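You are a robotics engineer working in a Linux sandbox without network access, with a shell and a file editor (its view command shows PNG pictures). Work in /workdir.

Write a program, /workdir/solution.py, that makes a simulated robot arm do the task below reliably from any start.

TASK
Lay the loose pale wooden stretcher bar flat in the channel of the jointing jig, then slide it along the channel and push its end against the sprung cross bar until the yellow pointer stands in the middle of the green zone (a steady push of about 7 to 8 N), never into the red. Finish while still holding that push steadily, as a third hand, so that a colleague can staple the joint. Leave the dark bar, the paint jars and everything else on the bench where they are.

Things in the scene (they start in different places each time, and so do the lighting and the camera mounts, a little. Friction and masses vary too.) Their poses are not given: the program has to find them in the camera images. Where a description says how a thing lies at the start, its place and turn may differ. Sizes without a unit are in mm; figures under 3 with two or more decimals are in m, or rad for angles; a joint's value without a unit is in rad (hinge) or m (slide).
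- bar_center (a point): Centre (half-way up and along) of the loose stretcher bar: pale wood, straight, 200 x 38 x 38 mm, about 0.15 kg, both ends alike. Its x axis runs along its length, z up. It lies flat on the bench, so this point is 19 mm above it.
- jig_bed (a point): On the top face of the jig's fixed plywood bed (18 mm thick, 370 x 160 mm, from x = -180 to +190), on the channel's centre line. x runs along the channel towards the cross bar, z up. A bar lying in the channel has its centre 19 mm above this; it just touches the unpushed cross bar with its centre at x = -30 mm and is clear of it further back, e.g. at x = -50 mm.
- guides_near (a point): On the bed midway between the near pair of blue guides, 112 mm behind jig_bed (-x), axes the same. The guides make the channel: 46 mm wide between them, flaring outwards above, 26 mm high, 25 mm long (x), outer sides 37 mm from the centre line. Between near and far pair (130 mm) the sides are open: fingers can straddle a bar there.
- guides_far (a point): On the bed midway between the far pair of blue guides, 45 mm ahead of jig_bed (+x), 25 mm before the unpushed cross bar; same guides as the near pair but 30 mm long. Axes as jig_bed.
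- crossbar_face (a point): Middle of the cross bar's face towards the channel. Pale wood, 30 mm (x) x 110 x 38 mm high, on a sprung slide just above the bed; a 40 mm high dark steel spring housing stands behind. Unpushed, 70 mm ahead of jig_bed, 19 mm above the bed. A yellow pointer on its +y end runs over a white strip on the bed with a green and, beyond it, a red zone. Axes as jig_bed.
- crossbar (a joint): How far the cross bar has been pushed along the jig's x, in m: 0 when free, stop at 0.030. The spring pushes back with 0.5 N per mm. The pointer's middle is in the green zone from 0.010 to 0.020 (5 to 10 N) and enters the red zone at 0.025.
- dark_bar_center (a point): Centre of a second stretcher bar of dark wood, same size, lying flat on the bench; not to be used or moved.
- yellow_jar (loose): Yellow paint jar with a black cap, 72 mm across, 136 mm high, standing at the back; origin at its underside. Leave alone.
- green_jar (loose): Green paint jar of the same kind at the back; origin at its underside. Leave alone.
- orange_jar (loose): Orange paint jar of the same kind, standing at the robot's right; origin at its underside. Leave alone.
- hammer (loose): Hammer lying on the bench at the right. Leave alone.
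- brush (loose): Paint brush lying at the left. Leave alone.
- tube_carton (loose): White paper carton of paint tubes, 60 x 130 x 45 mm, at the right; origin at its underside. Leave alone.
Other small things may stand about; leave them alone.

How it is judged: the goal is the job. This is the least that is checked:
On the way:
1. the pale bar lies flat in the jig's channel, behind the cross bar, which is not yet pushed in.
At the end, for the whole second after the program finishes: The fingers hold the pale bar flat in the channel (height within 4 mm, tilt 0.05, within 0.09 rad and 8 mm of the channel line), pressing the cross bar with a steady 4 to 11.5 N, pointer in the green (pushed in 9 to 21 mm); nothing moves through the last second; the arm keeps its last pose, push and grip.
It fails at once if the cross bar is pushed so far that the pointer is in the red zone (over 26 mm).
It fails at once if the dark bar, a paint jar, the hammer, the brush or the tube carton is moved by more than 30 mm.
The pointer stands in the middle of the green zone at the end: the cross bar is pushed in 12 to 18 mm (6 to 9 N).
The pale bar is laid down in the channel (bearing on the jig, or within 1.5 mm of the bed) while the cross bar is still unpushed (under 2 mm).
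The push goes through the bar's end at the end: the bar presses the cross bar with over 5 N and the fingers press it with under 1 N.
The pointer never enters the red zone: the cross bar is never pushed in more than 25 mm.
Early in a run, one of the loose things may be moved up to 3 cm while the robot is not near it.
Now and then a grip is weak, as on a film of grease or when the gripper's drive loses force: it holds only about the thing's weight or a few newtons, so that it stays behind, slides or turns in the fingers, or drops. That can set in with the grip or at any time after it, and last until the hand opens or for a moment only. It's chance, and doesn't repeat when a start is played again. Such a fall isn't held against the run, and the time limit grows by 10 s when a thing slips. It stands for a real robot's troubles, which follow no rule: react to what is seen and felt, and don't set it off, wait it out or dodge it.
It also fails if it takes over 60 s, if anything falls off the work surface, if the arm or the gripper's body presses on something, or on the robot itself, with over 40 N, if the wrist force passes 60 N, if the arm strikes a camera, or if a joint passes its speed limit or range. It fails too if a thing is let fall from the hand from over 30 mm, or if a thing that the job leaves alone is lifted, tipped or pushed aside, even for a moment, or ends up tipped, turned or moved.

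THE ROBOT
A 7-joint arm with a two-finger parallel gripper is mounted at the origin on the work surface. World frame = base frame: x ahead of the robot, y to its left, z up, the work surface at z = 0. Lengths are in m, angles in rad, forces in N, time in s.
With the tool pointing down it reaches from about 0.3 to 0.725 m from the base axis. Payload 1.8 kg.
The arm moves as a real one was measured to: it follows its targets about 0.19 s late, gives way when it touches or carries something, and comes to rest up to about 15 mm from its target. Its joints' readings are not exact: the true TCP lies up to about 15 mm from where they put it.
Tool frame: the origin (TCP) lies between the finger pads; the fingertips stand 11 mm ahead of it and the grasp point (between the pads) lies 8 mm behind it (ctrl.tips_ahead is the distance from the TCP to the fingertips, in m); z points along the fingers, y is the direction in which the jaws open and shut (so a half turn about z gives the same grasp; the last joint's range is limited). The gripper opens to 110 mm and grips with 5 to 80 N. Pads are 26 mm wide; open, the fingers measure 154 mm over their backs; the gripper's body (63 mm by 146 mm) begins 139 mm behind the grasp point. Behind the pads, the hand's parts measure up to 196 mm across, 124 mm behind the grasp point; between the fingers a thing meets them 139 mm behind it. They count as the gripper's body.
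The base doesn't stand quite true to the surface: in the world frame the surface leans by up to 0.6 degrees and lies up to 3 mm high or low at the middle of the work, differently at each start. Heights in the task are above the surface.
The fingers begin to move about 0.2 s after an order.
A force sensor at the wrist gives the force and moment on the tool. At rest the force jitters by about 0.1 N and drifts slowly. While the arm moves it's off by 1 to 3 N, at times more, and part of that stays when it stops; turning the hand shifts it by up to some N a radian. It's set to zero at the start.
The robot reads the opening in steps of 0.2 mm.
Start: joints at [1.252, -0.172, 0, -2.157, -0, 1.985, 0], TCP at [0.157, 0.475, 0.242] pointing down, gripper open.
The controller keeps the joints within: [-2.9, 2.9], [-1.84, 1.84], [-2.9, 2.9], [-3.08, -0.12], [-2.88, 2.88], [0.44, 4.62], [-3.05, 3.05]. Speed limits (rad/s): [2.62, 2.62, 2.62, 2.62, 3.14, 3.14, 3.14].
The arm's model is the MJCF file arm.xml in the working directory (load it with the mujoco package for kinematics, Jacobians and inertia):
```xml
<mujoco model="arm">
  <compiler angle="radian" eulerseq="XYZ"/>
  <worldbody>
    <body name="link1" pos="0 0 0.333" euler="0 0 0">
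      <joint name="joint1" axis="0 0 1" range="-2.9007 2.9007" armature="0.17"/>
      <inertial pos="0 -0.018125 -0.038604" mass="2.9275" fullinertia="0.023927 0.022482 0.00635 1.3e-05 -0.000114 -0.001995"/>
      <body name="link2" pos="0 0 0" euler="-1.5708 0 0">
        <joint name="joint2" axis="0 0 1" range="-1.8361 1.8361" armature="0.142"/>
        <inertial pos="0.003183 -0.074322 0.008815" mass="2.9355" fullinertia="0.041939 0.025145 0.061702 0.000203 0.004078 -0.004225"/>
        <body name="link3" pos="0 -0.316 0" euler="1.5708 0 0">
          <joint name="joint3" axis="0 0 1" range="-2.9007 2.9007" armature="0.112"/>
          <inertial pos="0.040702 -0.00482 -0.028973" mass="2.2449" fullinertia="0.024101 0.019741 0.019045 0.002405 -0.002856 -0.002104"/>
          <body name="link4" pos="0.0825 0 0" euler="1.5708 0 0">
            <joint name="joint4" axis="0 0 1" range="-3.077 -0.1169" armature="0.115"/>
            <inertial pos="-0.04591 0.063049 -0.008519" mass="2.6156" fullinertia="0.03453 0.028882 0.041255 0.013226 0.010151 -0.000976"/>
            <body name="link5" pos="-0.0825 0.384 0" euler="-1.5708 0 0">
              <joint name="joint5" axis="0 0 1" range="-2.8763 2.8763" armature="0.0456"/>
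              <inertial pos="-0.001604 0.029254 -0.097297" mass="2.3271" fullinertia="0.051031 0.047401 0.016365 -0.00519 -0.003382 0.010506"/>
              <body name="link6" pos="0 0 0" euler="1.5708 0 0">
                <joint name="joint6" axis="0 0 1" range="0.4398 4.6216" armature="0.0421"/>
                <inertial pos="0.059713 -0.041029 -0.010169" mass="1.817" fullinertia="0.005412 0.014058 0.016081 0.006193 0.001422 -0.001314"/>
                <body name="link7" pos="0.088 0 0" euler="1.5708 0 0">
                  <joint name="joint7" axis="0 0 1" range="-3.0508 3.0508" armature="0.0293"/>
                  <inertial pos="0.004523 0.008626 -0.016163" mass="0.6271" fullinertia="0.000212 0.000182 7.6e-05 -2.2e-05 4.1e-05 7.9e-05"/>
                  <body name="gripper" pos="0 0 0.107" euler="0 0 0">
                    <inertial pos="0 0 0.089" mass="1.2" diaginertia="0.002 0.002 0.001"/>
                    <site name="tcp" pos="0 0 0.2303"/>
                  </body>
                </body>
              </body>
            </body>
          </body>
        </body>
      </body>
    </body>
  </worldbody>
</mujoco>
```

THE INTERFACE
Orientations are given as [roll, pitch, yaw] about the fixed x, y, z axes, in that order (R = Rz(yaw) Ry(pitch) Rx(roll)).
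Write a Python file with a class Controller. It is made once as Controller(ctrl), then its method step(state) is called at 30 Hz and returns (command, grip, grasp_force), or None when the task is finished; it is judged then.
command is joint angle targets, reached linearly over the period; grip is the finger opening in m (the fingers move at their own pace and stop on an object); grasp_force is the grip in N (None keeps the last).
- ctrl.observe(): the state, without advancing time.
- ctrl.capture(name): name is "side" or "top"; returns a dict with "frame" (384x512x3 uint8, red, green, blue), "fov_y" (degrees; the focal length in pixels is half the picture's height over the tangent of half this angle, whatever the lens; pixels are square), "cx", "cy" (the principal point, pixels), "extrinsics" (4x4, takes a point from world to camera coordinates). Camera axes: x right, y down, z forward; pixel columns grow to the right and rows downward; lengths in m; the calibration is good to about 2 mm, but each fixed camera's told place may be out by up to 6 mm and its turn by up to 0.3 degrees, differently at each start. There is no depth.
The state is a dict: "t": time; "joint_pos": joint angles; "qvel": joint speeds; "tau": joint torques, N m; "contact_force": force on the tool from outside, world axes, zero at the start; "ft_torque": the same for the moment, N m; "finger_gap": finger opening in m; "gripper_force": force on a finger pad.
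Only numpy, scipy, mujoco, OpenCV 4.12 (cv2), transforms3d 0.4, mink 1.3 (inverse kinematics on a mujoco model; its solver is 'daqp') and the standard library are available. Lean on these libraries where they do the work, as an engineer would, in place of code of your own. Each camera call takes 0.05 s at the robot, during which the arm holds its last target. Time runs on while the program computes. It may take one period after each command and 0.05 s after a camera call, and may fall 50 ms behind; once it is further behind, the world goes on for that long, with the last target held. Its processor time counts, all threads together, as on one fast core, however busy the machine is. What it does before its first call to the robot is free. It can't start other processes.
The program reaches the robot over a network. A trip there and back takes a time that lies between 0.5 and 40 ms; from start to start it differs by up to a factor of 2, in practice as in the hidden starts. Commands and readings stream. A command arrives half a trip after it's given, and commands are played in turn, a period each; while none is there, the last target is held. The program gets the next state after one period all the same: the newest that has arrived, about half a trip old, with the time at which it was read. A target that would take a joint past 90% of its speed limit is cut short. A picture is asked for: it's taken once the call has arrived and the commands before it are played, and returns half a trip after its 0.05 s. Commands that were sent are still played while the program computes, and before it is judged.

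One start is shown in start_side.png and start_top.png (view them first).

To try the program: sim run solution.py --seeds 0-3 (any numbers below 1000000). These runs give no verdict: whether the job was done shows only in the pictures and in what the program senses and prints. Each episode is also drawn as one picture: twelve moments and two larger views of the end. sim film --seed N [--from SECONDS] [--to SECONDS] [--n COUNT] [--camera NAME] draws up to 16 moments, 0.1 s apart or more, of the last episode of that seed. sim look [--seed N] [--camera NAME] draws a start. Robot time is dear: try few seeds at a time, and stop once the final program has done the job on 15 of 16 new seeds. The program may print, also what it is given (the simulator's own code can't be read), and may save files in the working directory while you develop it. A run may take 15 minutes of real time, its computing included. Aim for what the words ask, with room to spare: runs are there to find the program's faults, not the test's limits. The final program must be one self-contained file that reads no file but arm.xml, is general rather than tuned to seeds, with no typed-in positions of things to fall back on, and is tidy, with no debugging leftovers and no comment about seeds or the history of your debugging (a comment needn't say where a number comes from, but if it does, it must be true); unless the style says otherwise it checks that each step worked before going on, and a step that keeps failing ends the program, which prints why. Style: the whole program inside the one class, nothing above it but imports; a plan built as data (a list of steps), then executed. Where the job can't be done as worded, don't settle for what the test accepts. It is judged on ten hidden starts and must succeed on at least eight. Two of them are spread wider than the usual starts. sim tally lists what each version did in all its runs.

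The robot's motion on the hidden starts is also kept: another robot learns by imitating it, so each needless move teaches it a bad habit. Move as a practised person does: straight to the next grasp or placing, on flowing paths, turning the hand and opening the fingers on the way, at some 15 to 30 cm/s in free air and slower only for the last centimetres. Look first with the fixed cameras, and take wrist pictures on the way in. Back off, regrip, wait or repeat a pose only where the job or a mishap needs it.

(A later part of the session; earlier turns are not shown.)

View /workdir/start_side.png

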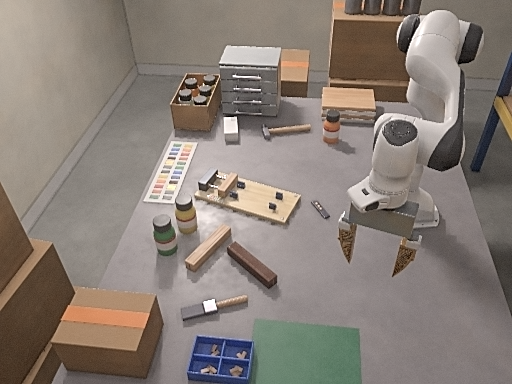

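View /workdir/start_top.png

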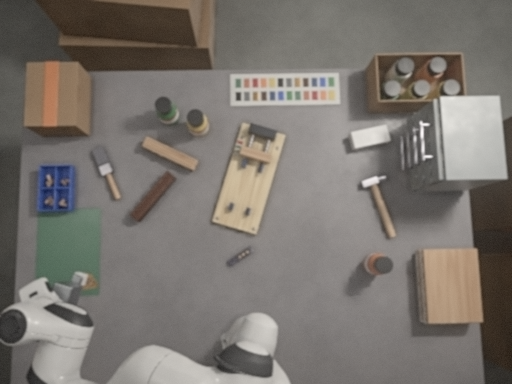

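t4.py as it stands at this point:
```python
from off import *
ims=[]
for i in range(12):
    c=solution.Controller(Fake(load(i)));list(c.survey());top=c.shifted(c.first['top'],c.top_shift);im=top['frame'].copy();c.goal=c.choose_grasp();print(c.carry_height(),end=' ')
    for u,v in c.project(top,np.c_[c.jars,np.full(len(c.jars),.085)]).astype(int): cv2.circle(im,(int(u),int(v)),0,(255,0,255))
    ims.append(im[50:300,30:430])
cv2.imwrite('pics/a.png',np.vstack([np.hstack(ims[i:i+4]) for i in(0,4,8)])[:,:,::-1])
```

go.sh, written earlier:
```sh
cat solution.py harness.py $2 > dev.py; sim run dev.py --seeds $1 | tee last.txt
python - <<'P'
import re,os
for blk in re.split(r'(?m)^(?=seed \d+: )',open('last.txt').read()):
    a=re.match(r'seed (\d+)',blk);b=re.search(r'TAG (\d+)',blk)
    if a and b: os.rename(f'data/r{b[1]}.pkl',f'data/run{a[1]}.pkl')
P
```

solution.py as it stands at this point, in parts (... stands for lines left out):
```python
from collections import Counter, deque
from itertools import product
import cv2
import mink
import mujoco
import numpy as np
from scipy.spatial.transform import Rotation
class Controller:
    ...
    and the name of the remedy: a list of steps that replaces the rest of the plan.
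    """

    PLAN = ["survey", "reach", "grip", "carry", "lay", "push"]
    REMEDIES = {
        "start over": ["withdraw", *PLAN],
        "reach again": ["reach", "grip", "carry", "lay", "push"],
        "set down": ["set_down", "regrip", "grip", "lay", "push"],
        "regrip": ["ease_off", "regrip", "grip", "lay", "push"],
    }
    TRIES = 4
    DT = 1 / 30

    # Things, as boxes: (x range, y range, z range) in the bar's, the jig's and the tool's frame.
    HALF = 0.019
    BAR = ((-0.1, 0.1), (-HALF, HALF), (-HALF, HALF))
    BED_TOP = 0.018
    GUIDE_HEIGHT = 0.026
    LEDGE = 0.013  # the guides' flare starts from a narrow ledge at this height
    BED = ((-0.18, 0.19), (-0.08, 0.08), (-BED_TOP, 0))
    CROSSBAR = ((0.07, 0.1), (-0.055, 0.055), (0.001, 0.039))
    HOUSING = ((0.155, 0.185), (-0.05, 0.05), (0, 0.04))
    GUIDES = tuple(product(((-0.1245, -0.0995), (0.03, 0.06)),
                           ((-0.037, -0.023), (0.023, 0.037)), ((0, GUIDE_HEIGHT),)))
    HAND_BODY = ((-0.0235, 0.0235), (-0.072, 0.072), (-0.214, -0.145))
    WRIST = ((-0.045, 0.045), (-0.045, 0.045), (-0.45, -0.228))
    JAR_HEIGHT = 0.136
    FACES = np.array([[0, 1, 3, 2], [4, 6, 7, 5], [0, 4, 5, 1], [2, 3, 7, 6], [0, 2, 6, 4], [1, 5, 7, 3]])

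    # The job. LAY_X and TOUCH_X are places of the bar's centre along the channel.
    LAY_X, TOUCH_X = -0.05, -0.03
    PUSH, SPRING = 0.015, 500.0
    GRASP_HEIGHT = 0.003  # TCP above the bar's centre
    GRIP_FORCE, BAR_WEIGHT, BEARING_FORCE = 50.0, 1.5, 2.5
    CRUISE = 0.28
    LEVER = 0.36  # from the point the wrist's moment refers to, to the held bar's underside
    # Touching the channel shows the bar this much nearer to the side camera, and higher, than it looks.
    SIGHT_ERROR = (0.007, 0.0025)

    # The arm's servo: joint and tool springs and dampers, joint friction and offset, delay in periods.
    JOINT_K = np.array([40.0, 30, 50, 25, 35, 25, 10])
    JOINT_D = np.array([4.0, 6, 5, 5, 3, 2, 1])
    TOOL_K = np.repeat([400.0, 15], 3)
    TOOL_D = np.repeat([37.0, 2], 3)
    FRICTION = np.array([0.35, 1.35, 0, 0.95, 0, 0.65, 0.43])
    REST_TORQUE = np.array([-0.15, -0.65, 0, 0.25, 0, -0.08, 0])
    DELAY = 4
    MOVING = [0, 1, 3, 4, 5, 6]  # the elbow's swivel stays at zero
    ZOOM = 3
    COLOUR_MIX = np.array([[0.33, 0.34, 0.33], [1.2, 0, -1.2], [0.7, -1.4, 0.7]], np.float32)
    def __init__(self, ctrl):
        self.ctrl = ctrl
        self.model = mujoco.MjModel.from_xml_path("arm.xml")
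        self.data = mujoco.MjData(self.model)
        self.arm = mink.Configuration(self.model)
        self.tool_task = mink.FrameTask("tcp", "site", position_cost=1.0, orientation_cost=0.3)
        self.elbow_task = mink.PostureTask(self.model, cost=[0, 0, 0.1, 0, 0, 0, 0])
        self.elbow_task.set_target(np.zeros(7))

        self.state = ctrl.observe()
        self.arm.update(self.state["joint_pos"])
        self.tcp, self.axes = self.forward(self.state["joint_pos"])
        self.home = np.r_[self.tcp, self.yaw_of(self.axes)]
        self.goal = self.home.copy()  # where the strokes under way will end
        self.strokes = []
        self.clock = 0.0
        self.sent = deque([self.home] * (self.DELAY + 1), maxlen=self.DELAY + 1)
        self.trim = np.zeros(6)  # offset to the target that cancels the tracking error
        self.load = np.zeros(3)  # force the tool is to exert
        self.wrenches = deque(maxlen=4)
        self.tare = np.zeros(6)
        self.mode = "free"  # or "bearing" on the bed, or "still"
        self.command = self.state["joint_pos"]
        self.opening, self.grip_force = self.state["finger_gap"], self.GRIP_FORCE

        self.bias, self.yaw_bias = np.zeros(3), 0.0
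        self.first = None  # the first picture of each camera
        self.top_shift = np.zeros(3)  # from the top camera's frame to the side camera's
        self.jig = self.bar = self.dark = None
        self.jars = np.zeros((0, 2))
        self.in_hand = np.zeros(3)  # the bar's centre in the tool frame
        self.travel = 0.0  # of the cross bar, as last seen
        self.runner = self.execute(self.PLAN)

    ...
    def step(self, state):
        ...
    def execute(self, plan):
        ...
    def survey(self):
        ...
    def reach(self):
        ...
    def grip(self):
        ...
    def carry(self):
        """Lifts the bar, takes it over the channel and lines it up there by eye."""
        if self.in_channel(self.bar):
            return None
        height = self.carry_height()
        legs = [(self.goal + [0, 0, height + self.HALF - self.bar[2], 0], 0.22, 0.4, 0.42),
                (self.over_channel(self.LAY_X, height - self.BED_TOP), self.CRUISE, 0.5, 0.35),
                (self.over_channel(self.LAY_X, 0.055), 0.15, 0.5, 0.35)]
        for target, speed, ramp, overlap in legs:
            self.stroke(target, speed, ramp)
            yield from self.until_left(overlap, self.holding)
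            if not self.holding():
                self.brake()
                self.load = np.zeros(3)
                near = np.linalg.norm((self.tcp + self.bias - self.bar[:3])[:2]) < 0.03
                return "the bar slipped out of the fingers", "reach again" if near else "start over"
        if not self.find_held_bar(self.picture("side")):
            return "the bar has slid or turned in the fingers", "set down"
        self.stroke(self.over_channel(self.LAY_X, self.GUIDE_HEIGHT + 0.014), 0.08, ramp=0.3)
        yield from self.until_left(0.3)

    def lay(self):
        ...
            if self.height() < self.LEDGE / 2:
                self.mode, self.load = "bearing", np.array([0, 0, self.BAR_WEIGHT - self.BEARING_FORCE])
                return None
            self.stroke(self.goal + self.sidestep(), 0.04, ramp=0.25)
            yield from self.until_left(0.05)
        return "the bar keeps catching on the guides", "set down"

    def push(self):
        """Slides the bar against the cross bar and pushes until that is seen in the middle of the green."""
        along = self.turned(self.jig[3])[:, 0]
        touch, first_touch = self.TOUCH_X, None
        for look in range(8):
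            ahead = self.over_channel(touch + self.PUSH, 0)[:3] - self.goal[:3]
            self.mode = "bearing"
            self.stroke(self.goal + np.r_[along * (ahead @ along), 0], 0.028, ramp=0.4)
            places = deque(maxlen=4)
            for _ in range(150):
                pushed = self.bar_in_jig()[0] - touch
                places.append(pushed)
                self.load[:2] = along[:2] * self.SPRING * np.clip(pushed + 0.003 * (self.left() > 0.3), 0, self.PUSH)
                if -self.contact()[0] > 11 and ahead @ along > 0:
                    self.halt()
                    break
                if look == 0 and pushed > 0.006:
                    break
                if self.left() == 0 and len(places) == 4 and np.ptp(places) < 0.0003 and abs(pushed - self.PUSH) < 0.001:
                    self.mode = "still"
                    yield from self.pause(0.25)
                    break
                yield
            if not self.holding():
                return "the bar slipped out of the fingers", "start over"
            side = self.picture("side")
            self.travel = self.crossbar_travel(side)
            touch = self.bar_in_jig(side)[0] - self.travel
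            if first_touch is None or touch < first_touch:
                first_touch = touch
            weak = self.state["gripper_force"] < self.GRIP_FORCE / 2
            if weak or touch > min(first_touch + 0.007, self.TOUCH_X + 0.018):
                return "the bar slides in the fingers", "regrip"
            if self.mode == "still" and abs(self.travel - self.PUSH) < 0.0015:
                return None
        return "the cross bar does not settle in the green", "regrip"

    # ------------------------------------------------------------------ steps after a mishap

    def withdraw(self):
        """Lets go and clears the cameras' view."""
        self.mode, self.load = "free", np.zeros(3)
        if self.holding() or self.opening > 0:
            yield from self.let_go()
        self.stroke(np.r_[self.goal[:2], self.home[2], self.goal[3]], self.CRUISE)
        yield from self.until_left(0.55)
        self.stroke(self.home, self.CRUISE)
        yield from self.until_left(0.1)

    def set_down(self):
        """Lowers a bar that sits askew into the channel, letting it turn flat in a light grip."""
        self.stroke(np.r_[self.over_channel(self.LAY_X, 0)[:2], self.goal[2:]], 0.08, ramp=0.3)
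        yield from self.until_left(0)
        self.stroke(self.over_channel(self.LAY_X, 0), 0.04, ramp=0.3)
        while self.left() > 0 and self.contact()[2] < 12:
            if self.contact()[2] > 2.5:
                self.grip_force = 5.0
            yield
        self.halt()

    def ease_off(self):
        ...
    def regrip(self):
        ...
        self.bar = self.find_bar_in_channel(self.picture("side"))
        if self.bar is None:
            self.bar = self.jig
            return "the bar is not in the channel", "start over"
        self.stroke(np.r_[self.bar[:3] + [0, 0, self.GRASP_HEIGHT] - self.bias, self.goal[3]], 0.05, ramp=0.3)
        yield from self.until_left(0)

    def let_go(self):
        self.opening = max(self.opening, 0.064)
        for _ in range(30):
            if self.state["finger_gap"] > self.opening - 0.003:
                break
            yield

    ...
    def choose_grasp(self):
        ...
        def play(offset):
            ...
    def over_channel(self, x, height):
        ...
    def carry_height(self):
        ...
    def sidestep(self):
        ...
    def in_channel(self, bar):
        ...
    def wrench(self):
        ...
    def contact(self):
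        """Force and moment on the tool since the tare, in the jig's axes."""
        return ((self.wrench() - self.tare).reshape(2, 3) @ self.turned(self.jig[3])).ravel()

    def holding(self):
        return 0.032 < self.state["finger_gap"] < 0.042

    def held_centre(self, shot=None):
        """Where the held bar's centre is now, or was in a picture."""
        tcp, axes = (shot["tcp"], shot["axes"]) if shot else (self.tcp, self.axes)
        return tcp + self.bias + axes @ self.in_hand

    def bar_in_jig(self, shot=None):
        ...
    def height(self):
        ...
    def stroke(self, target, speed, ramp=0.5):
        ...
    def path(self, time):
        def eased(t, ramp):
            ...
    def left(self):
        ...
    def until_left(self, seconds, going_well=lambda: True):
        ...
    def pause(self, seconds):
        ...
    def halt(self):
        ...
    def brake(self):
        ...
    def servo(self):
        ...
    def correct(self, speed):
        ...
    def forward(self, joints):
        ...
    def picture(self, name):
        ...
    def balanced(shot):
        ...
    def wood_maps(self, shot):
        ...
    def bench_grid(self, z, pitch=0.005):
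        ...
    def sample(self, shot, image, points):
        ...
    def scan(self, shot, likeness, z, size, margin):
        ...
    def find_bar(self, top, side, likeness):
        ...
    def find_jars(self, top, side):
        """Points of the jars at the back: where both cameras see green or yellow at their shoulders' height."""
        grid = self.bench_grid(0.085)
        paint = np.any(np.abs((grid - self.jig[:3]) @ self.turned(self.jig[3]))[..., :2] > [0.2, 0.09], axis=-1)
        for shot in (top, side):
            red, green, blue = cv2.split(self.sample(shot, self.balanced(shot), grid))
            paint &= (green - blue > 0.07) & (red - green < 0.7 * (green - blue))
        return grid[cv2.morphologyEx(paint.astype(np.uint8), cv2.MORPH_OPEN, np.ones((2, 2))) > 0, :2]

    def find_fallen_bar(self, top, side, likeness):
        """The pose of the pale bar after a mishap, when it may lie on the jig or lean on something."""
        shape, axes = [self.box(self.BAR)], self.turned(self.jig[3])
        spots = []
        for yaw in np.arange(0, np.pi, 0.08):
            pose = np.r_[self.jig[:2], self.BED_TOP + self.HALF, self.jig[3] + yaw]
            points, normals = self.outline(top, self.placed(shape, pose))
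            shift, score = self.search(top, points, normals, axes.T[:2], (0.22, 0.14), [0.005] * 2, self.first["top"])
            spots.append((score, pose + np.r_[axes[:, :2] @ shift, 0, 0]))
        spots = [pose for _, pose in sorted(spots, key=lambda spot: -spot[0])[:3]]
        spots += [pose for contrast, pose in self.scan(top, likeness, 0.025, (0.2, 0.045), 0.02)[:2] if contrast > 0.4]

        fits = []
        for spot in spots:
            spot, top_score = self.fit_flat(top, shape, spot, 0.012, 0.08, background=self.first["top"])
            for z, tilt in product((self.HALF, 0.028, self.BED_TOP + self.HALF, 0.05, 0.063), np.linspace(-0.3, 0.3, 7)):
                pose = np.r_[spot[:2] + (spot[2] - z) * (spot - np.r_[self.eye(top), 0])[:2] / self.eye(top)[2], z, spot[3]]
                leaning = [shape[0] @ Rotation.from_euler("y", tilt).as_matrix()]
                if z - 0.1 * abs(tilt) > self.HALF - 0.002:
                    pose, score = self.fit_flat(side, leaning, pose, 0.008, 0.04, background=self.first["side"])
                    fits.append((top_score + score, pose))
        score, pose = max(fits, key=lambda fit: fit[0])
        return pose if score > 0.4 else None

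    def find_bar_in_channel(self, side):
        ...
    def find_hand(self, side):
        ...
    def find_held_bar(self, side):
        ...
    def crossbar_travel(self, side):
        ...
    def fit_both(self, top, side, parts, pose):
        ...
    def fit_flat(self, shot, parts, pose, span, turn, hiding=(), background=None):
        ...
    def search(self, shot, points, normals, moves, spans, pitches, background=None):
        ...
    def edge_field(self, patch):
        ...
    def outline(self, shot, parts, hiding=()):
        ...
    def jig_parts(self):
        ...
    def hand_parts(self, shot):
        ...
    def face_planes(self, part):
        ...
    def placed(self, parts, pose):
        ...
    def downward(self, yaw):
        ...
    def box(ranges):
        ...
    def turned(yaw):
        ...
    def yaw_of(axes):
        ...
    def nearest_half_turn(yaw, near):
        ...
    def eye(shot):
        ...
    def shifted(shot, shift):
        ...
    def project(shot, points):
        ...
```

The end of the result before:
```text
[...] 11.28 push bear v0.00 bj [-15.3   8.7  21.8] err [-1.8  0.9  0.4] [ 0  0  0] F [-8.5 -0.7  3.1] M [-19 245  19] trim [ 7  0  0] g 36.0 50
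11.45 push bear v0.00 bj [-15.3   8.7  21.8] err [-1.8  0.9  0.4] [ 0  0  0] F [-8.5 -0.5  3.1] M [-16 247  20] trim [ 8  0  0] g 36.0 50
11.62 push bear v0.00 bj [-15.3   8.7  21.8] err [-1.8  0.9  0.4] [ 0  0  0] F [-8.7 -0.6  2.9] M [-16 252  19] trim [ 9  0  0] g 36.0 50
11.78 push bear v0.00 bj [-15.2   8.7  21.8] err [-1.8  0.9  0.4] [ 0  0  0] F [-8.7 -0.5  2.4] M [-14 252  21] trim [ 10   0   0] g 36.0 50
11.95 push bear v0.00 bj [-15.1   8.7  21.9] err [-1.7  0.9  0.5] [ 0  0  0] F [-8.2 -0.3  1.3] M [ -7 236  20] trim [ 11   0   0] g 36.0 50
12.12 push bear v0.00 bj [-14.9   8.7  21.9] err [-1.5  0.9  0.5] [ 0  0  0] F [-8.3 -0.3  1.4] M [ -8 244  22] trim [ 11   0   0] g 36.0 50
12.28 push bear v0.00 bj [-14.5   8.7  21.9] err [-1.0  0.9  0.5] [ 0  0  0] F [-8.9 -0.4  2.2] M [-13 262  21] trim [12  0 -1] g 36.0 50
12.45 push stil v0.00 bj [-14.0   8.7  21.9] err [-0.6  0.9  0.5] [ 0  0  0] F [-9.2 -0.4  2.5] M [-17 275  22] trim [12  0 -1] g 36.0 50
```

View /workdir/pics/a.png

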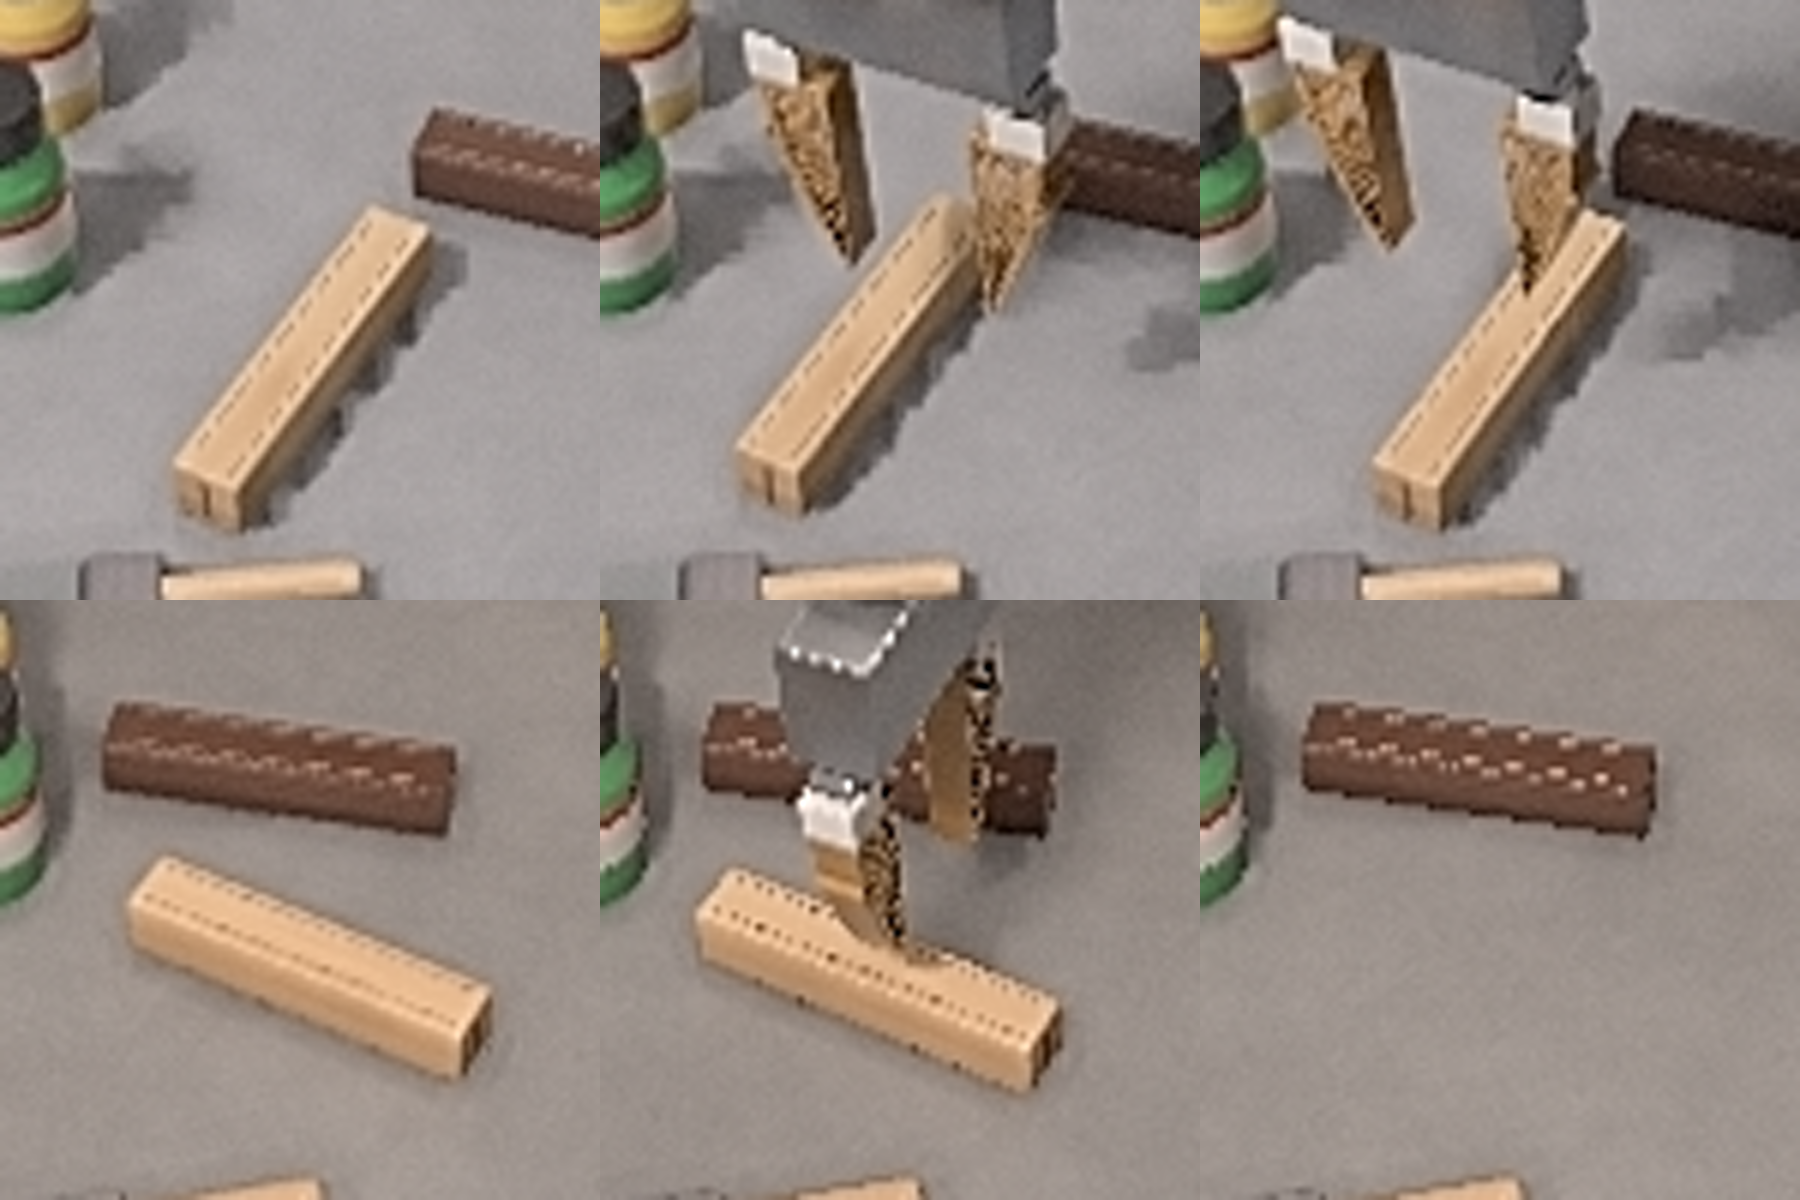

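```bash
cd /workdir; cat > ed.py <<'E'
s=open('solution.py').read()
def cut(a,b,new):
    global s
    i=s.index(a);j=s.index(b,i);s=s[:i]+new+s[j:]
def rep(a,b):
    global s
    assert s.count(a)==1,(a,s.count(a));s=s.replace(a,b)
def save(): open('solution.py','w').write(s)
E
python - <<'E'
exec(open('ed.py').read())
rep('        "set down":','        "grip again": ["put_back", "grip", "carry", "lay", "push"],\n        "set down":')
rep("GRASP_HEIGHT = 0.003","GRASP_HEIGHT = 0.001");rep("(0.007, 0.0025)","(0.006, 0.0025)");rep("50.0, 1.5, 2.5","50.0, 1.5, 2.0")
cut("        height = self.carry_height()","        if not self.find_held_bar",'''        height, self.grasp = self.carry_height(), self.goal.copy()
        self.stroke(self.goal + [0, 0, height + self.HALF - self.bar[2], 0], 0.22, ramp=0.4)
        while self.left() > 0.42 and self.holding():
            if self.weak() and self.held_centre()[2] < self.bar[2] + 0.005:
                return "the grip is weak", "grip again"
            yield
        for level, speed in ((height - self.BED_TOP, self.CRUISE), (0.055, 0.15)):
            if self.holding():
                self.stroke(self.over_channel(self.LAY_X, level), speed)
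                yield from self.until_left(0.35, self.holding)
        if not self.holding():
            self.brake()
            self.load = np.zeros(3)
            near = np.linalg.norm((self.held_centre() - self.bar[:3])[:2]) < 0.03
            return "the bar slipped out of the fingers", "reach again" if near else "start over"
''')
cut("    def push","    # ------------------------------------------------------------------ steps after",'''    def push(self):
        """Slides the bar against the cross bar and pushes until that is seen in the middle of the green."""
        touch, first_touch = self.TOUCH_X, None
        target = touch + self.PUSH
        for look in range(7):
            yield from self.slide(target, touch, look_at=touch + 0.006 if look == 0 else np.inf)
            if not self.holding():
                return "the bar slipped out of the fingers", "start over"
            side = self.picture("side")
            self.travel = self.crossbar_travel(side)
            touch = self.bar_in_jig(side)[0] - self.travel
            first_touch = touch if first_touch is None else min(first_touch, touch)
            if self.weak() or touch > min(first_touch + 0.007, self.TOUCH_X + 0.018):
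                return "the bar slides in the fingers", "regrip"
            if self.mode == "still" and abs(self.travel - self.PUSH) < 0.0015:
                return None
            target = touch + self.PUSH + self.GIVE * (self.PUSH - self.travel)
        return "the cross bar does not settle in the green", "regrip"

    def slide(self, target, touch, look_at):
        """Moves the bar's centre to target along the channel and holds still, or returns on passing look_at."""
        along = self.turned(self.jig[3])[:, 0]
        if self.mode == "still":
            self.goal[:3] += along * ((self.tcp - self.goal[:3]) @ along)
            self.sent.extend([self.goal.copy()] * len(self.sent))
        self.mode = "bearing"
        direction = np.sign(target - self.bar_in_jig()[0])
        ahead = (self.over_channel(target, 0) - self.goal)[:3] @ along
        self.stroke(self.goal + np.r_[along * ahead, 0], 0.028, ramp=0.4)
        places = deque(maxlen=4)
        for _ in range(120):
            places.append(self.bar_in_jig()[0])
            if places[-1] > look_at:
                return
            coming = (self.sent[-1] - self.sent[0])[:3] @ along
            spring = self.SPRING * np.clip(places[-1] + coming - touch, 0, self.PUSH)
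            self.load[:2] = along[:2] * (spring + direction * self.BED_FRICTION)
            if direction > 0 and -self.contact()[0] > 12:
                self.halt()
                break
            if self.left() == 0 and len(places) == 4 and np.ptp(places) < 0.0003:
                break
            yield
        yield
        self.mode = "still"
        yield from self.pause(0.3)

''')
rep("    CRUISE =","    BED_FRICTION = 1.0\n    GIVE = 0.1  # share of a push that the arm and fingers take up unseen by the joints\n    CRUISE =")
rep("    def set_down",'''    def put_back(self):
        """Breaks off the lift and opens the fingers where they gripped."""
        self.halt()
        self.load = np.zeros(3)
        self.stroke(self.grasp, 0.05, ramp=0.25)
        yield from self.until_left(0)
        yield from self.let_go(0.05)

    def set_down''')
rep("    def let_go(self):\n        self.opening = max(self.opening, 0.064)","    def let_go(self, opening=0.064):\n        self.opening = max(self.opening, opening)")
rep("    def held_centre",'''    def weak(self):
        return self.state["gripper_force"] < self.GRIP_FORCE / 2

    def held_centre''')
rep("self.jig = self.bar = self.dark = None","self.jig = self.bar = self.dark = self.grasp = None")
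cut("        for shot in (top, side):\n            red","    def find_fallen",'''        for shot in (top, side):
            red, green, blue = cv2.split(self.sample(shot, self.balanced(shot), grid))
            seen = np.uint8((green - blue > 0.07) & (red - green < 0.7 * (green - blue)))
            wide = cv2.dilate(cv2.erode(seen, np.ones((17, 17))), np.ones((51, 51)))  # a mat, not a jar
            paint &= (seen > 0) & (wide == 0)
        return grid[cv2.morphologyEx(np.uint8(paint), cv2.MORPH_OPEN, np.ones((2, 2))) > 0, :2]

''')
save()
E
python t4.py
cat > inj.py <<'E'

B2=Controller
class Controller(B2):
    done=False;n=0
    def step(s,st):
        r=B2.step(s,st)
        if r is None: return r
        q,g,f=r
        if s.jig is not None and not s.done:
            bj=s.bar_in_jig()
            if MODE=='drop' and s.phase=='carry' and bj[1]<Y and s.holding(): s.done=True;s.n=12
            if MODE=='push' and s.phase=='push' and bj[0]>-.024: s.done=True;s.n=999
            if MODE=='turn' and s.phase=='carry' and bj[1]<Y: s.done=True;s.n=3
        if s.n>0:
            s.n-=1
            if MODE=='drop': g=.045
            if MODE=='push':
                g=.0385
                if s.opening>0: s.n=0
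            if MODE=='turn': g=.0378;f=5
        return q,g,f
    def choose_grasp(s):
        g=B2.choose_grasp(s)
        if MODE=='turn' and not s.done: g[:3]+=s.turned(g[3])[:,0]*.015
        return g
E
inj(){ (echo "MODE='$1';Y=$2"; cat inj.py) > p1.py; bash go.sh $3 p1.py | grep -vE "TAG|peaks|drawn|printed"; }; declare -f inj > fn.sh
inj drop 0.25 6; inj drop 0.11 7;  inj drop 0.03 8; inj push 0 9
```

```text
0.095 0.095 0.095 0.095 0.095 0.095 0.095 0.095 0.095 0.095 0.095 0.095 seed 6: stopped at 9.06 s: the program stopped with an error, or used up its computing time (9.06 s, 0.28 s of it while the program computed)
    Traceback (most recent call last):
      File "/workdir/dev.py", line 877, in step
        r=B2.step(s,st)
      File "/workdir/dev.py", line 865, in step
        r=Base.step(s,st)
      File "/workdir/dev.py", line 114, in step
        next(self.runner)
        ~~~~^^^^^^^^^^^^^
      File "/workdir/dev.py", line 126, in execute
        fault = yield from getattr(self, name)()
                ^^^^^^^^^^^^^^^^^^^^^^^^^^^^^^^^
      File "/workdir/dev.py", line 849, in g
        s.phase=n; r=yield from f()
                     ^^^^^^^^^^^^^^
      File "/workdir/dev.py", line 158, in survey
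        bar = self.find_fallen_bar(top, side, pale)
      File "/workdir/dev.py", line 622, in find_fallen_bar
        spots.append((score, pose + np.r_[axes[:, :2] @ shift, 0, 0]))
                             ~~~~~^~~~~~~~~~~~~~~~~~~~~~~~~~~~~~~~~~
    ValueError: operands could not be broadcast together with shapes (4,) (5,) 
    0.44 survey  bias [0. 0. 0.] inhand [0. 0. 0.] open 110
       fit reach [ 7.2 -3. ] 0.51
       fit reach [ 1.  -0.3  6.4] 0.51
       fit reach [0. 0. 0.] 0.68
    3.44 reach  bias [-7.4  1.1 -2.1] inhand [0. 0. 0.] open 78
    3.88 grip  bias [-7.4  1.1 -2.1] inhand [-0.6 -0.   5.1] open 0
    5.67 carry ('the bar slipped out of the fingers', 'start over') bias [-7.4  1.1 -2.1] inhand [-0.6 -0.   5.1] open 0 bar [-57.4 165.5  91.8] F [0.2 0.4 1.4]
    Step 'carry' failed: the bar slipped out of the fingers. Remedy: start over.
    8.91 withdraw  bias [-7.4  1.1 -2.1] inhand [-0.6 -0.   5.1] open 0
1 run
seed 7: stopped at 9.87 s: the program stopped with an error, or used up its computing time (9.87 s, 0.23 s of it while the program computed)
    Traceback (most recent call last):
      File "/workdir/dev.py", line 877, in step
        r=B2.step(s,st)
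      File "/workdir/dev.py", line 865, in step
        r=Base.step(s,st)
      File "/workdir/dev.py", line 114, in step
        next(self.runner)
        ~~~~^^^^^^^^^^^^^
      File "/workdir/dev.py", line 126, in execute
        fault = yield from getattr(self, name)()
                ^^^^^^^^^^^^^^^^^^^^^^^^^^^^^^^^
      File "/workdir/dev.py", line 849, in g
        s.phase=n; r=yield from f()
                     ^^^^^^^^^^^^^^
      File "/workdir/dev.py", line 158, in survey
        bar = self.find_fallen_bar(top, side, pale)
      File "/workdir/dev.py", line 622, in find_fallen_bar
        spots.append((score, pose + np.r_[axes[:, :2] @ shift, 0, 0]))
                             ~~~~~^~~~~~~~~~~~~~~~~~~~~~~~~~~~~~~~~~
    ValueError: operands could not be broadcast together with shapes (4,) (5,) 
    0.40 survey  bias [0. 0. 0.] inhand [0. 0. 0.] open 110
       fit reach [ 6.5 -3.7] 0.35
       fit reach [0. 0. 0.] 0.62
       fit reach [0.3 0.  9.6] 0.71
    3.08 reach  bias [-6.8  2.  -2.4] inhand [0. 0. 0.] open 78
    3.51 grip  bias [-6.8  2.  -2.4] inhand [-0.2 -0.   4.6] open 0
    6.21 carry ('the bar slipped out of the fingers', 'start over') bias [-6.8  2.  -2.4] inhand [-0.2 -0.   4.6] open 0 bar [-63.6  34.3  94.1] F [-0.1 -1.2  0.7]
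    Step 'carry' failed: the bar slipped out of the fingers. Remedy: start over.
    9.71 withdraw  bias [-6.8  2.  -2.4] inhand [-0.2 -0.   4.6] open 0
1 run
seed 8: stopped at 11.68 s: the program stopped with an error, or used up its computing time (11.68 s, 0.26 s of it while the program computed)
    Traceback (most recent call last):
      File "/workdir/dev.py", line 877, in step
        r=B2.step(s,st)
      File "/workdir/dev.py", line 865, in step
        r=Base.step(s,st)
      File "/workdir/dev.py", line 114, in step
        next(self.runner)
        ~~~~^^^^^^^^^^^^^
      File "/workdir/dev.py", line 126, in execute
        fault = yield from getattr(self, name)()
                ^^^^^^^^^^^^^^^^^^^^^^^^^^^^^^^^
      File "/workdir/dev.py", line 849, in g
        s.phase=n; r=yield from f()
                     ^^^^^^^^^^^^^^
      File "/workdir/dev.py", line 158, in survey
        bar = self.find_fallen_bar(top, side, pale)
      File "/workdir/dev.py", line 622, in find_fallen_bar
        spots.append((score, pose + np.r_[axes[:, :2] @ shift, 0, 0]))
                             ~~~~~^~~~~~~~~~~~~~~~~~~~~~~~~~~~~~~~~~
    ValueError: operands could not be broadcast together with shapes (4,) (5,) 
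    0.44 survey  bias [0. 0. 0.] inhand [0. 0. 0.] open 110
       fit reach [11.5  0.7] 0.42
       fit reach [15.  4.  0.] 0.56
       fit reach [0.6 0.  0. ] 0.60
    3.98 reach  bias [-11.3  -2.1   0.5] inhand [0. 0. 0.] open 78
    4.42 grip  bias [-11.3  -2.1   0.5] inhand [0.2 0.  4.1] open 0
    4.58 carry ('the grip is weak', 'grip again') bias [-11.3  -2.1   0.5] inhand [0.2 0.  4.1] open 0 bar [ 41.4 328.9   1.1] F [0.1 0.1 2.4]
    Step 'carry' failed: the grip is weak. Remedy: grip again.
    5.35 put_back  bias [-11.3  -2.1   0.5] inhand [0.2 0.  4.1] open 50
    5.72 grip  bias [-11.3  -2.1   0.5] inhand [ 0.2 -0.  -1.8] open 0
    7.98 carry ('the bar slipped out of the fingers', 'start over') bias [-11.3  -2.1   0.5] inhand [ 0.2 -0.  -1.8] open 0 bar [-48.9   4.3  90.2] F [-0.  -0.1  0.2]
    Step 'carry' failed: the bar slipped out of the fingers. Remedy: start over.
    11.52 withdraw  bias [-11.3  -2.1   0.5] inhand [ 0.2 -0.  -1.8] open 0
1 run
seed 9: stopped at 15.34 s: the program stopped with an error, or used up its computing time (15.34 s, 0.28 s of it while the program computed)
    Traceback (most recent call last):
      File "/workdir/dev.py", line 877, in step
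        r=B2.step(s,st)
      File "/workdir/dev.py", line 865, in step
        r=Base.step(s,st)
      File "/workdir/dev.py", line 114, in step
        next(self.runner)
        ~~~~^^^^^^^^^^^^^
      File "/workdir/dev.py", line 126, in execute
        fault = yield from getattr(self, name)()
                ^^^^^^^^^^^^^^^^^^^^^^^^^^^^^^^^
      File "/workdir/dev.py", line 849, in g
        s.phase=n; r=yield from f()
                     ^^^^^^^^^^^^^^
      File "/workdir/dev.py", line 158, in survey
        bar = self.find_fallen_bar(top, side, pale)
      File "/workdir/dev.py", line 622, in find_fallen_bar
        spots.append((score, pose + np.r_[axes[:, :2] @ shift, 0, 0]))
                             ~~~~~^~~~~~~~~~~~~~~~~~~~~~~~~~~~~~~~~~
    ValueError: operands could not be broadcast together with shapes (4,) (5,) 
    0.47 survey  bias [0. 0. 0.] inhand [0. 0. 0.] open 110
       fit reach [  5.3 -12. ] 0.38
       fit reach [19.   7.4  6.4] 0.55
       fit reach [0. 0. 0.] 0.63
    3.82 reach  bias [-5.9  8.4 -8.2] inhand [0. 0. 0.] open 78
    4.25 grip  bias [-5.9  8.4 -8.2] inhand [-0.5 -0.   3.8] open 0
       fit carry [ -2.3 -16.8] 0.49
       fit carry [ 4.1 19.9 11.2] 0.42
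    7.32 carry ('the bar has slid or turned in the fingers', 'set down') bias [ 0.6 23.9 -5.7] inhand [-0.5 -0.   3.8] open 0 bar [-39.2  19.6  89.3] F [0. 0. 0.]
    Step 'carry' failed: the bar has slid or turned in the fingers. Remedy: set down.
    9.69 set_down  bias [ 0.6 23.9 -5.7] inhand [-0.5 -0.   3.8] open 0
       fit regrip [15.3  5.9] 0.29
    10.88 regrip  bias [ 0.6 23.9 -5.7] inhand [-0.5 -0.   3.8] open 64
    11.28 grip ('the fingers closed to 43 mm, not on the bar', 'start over') bias [ 0.6 23.9 -5.7] inhand [-0.5 -0.   3.8] open 0
    Step 'grip' failed: the fingers closed to 43 mm, not on the bar. Remedy: start over.
    15.18 withdraw  bias [ 0.6 23.9 -5.7] inhand [-0.5 -0.   3.8] open 0
1 run
```

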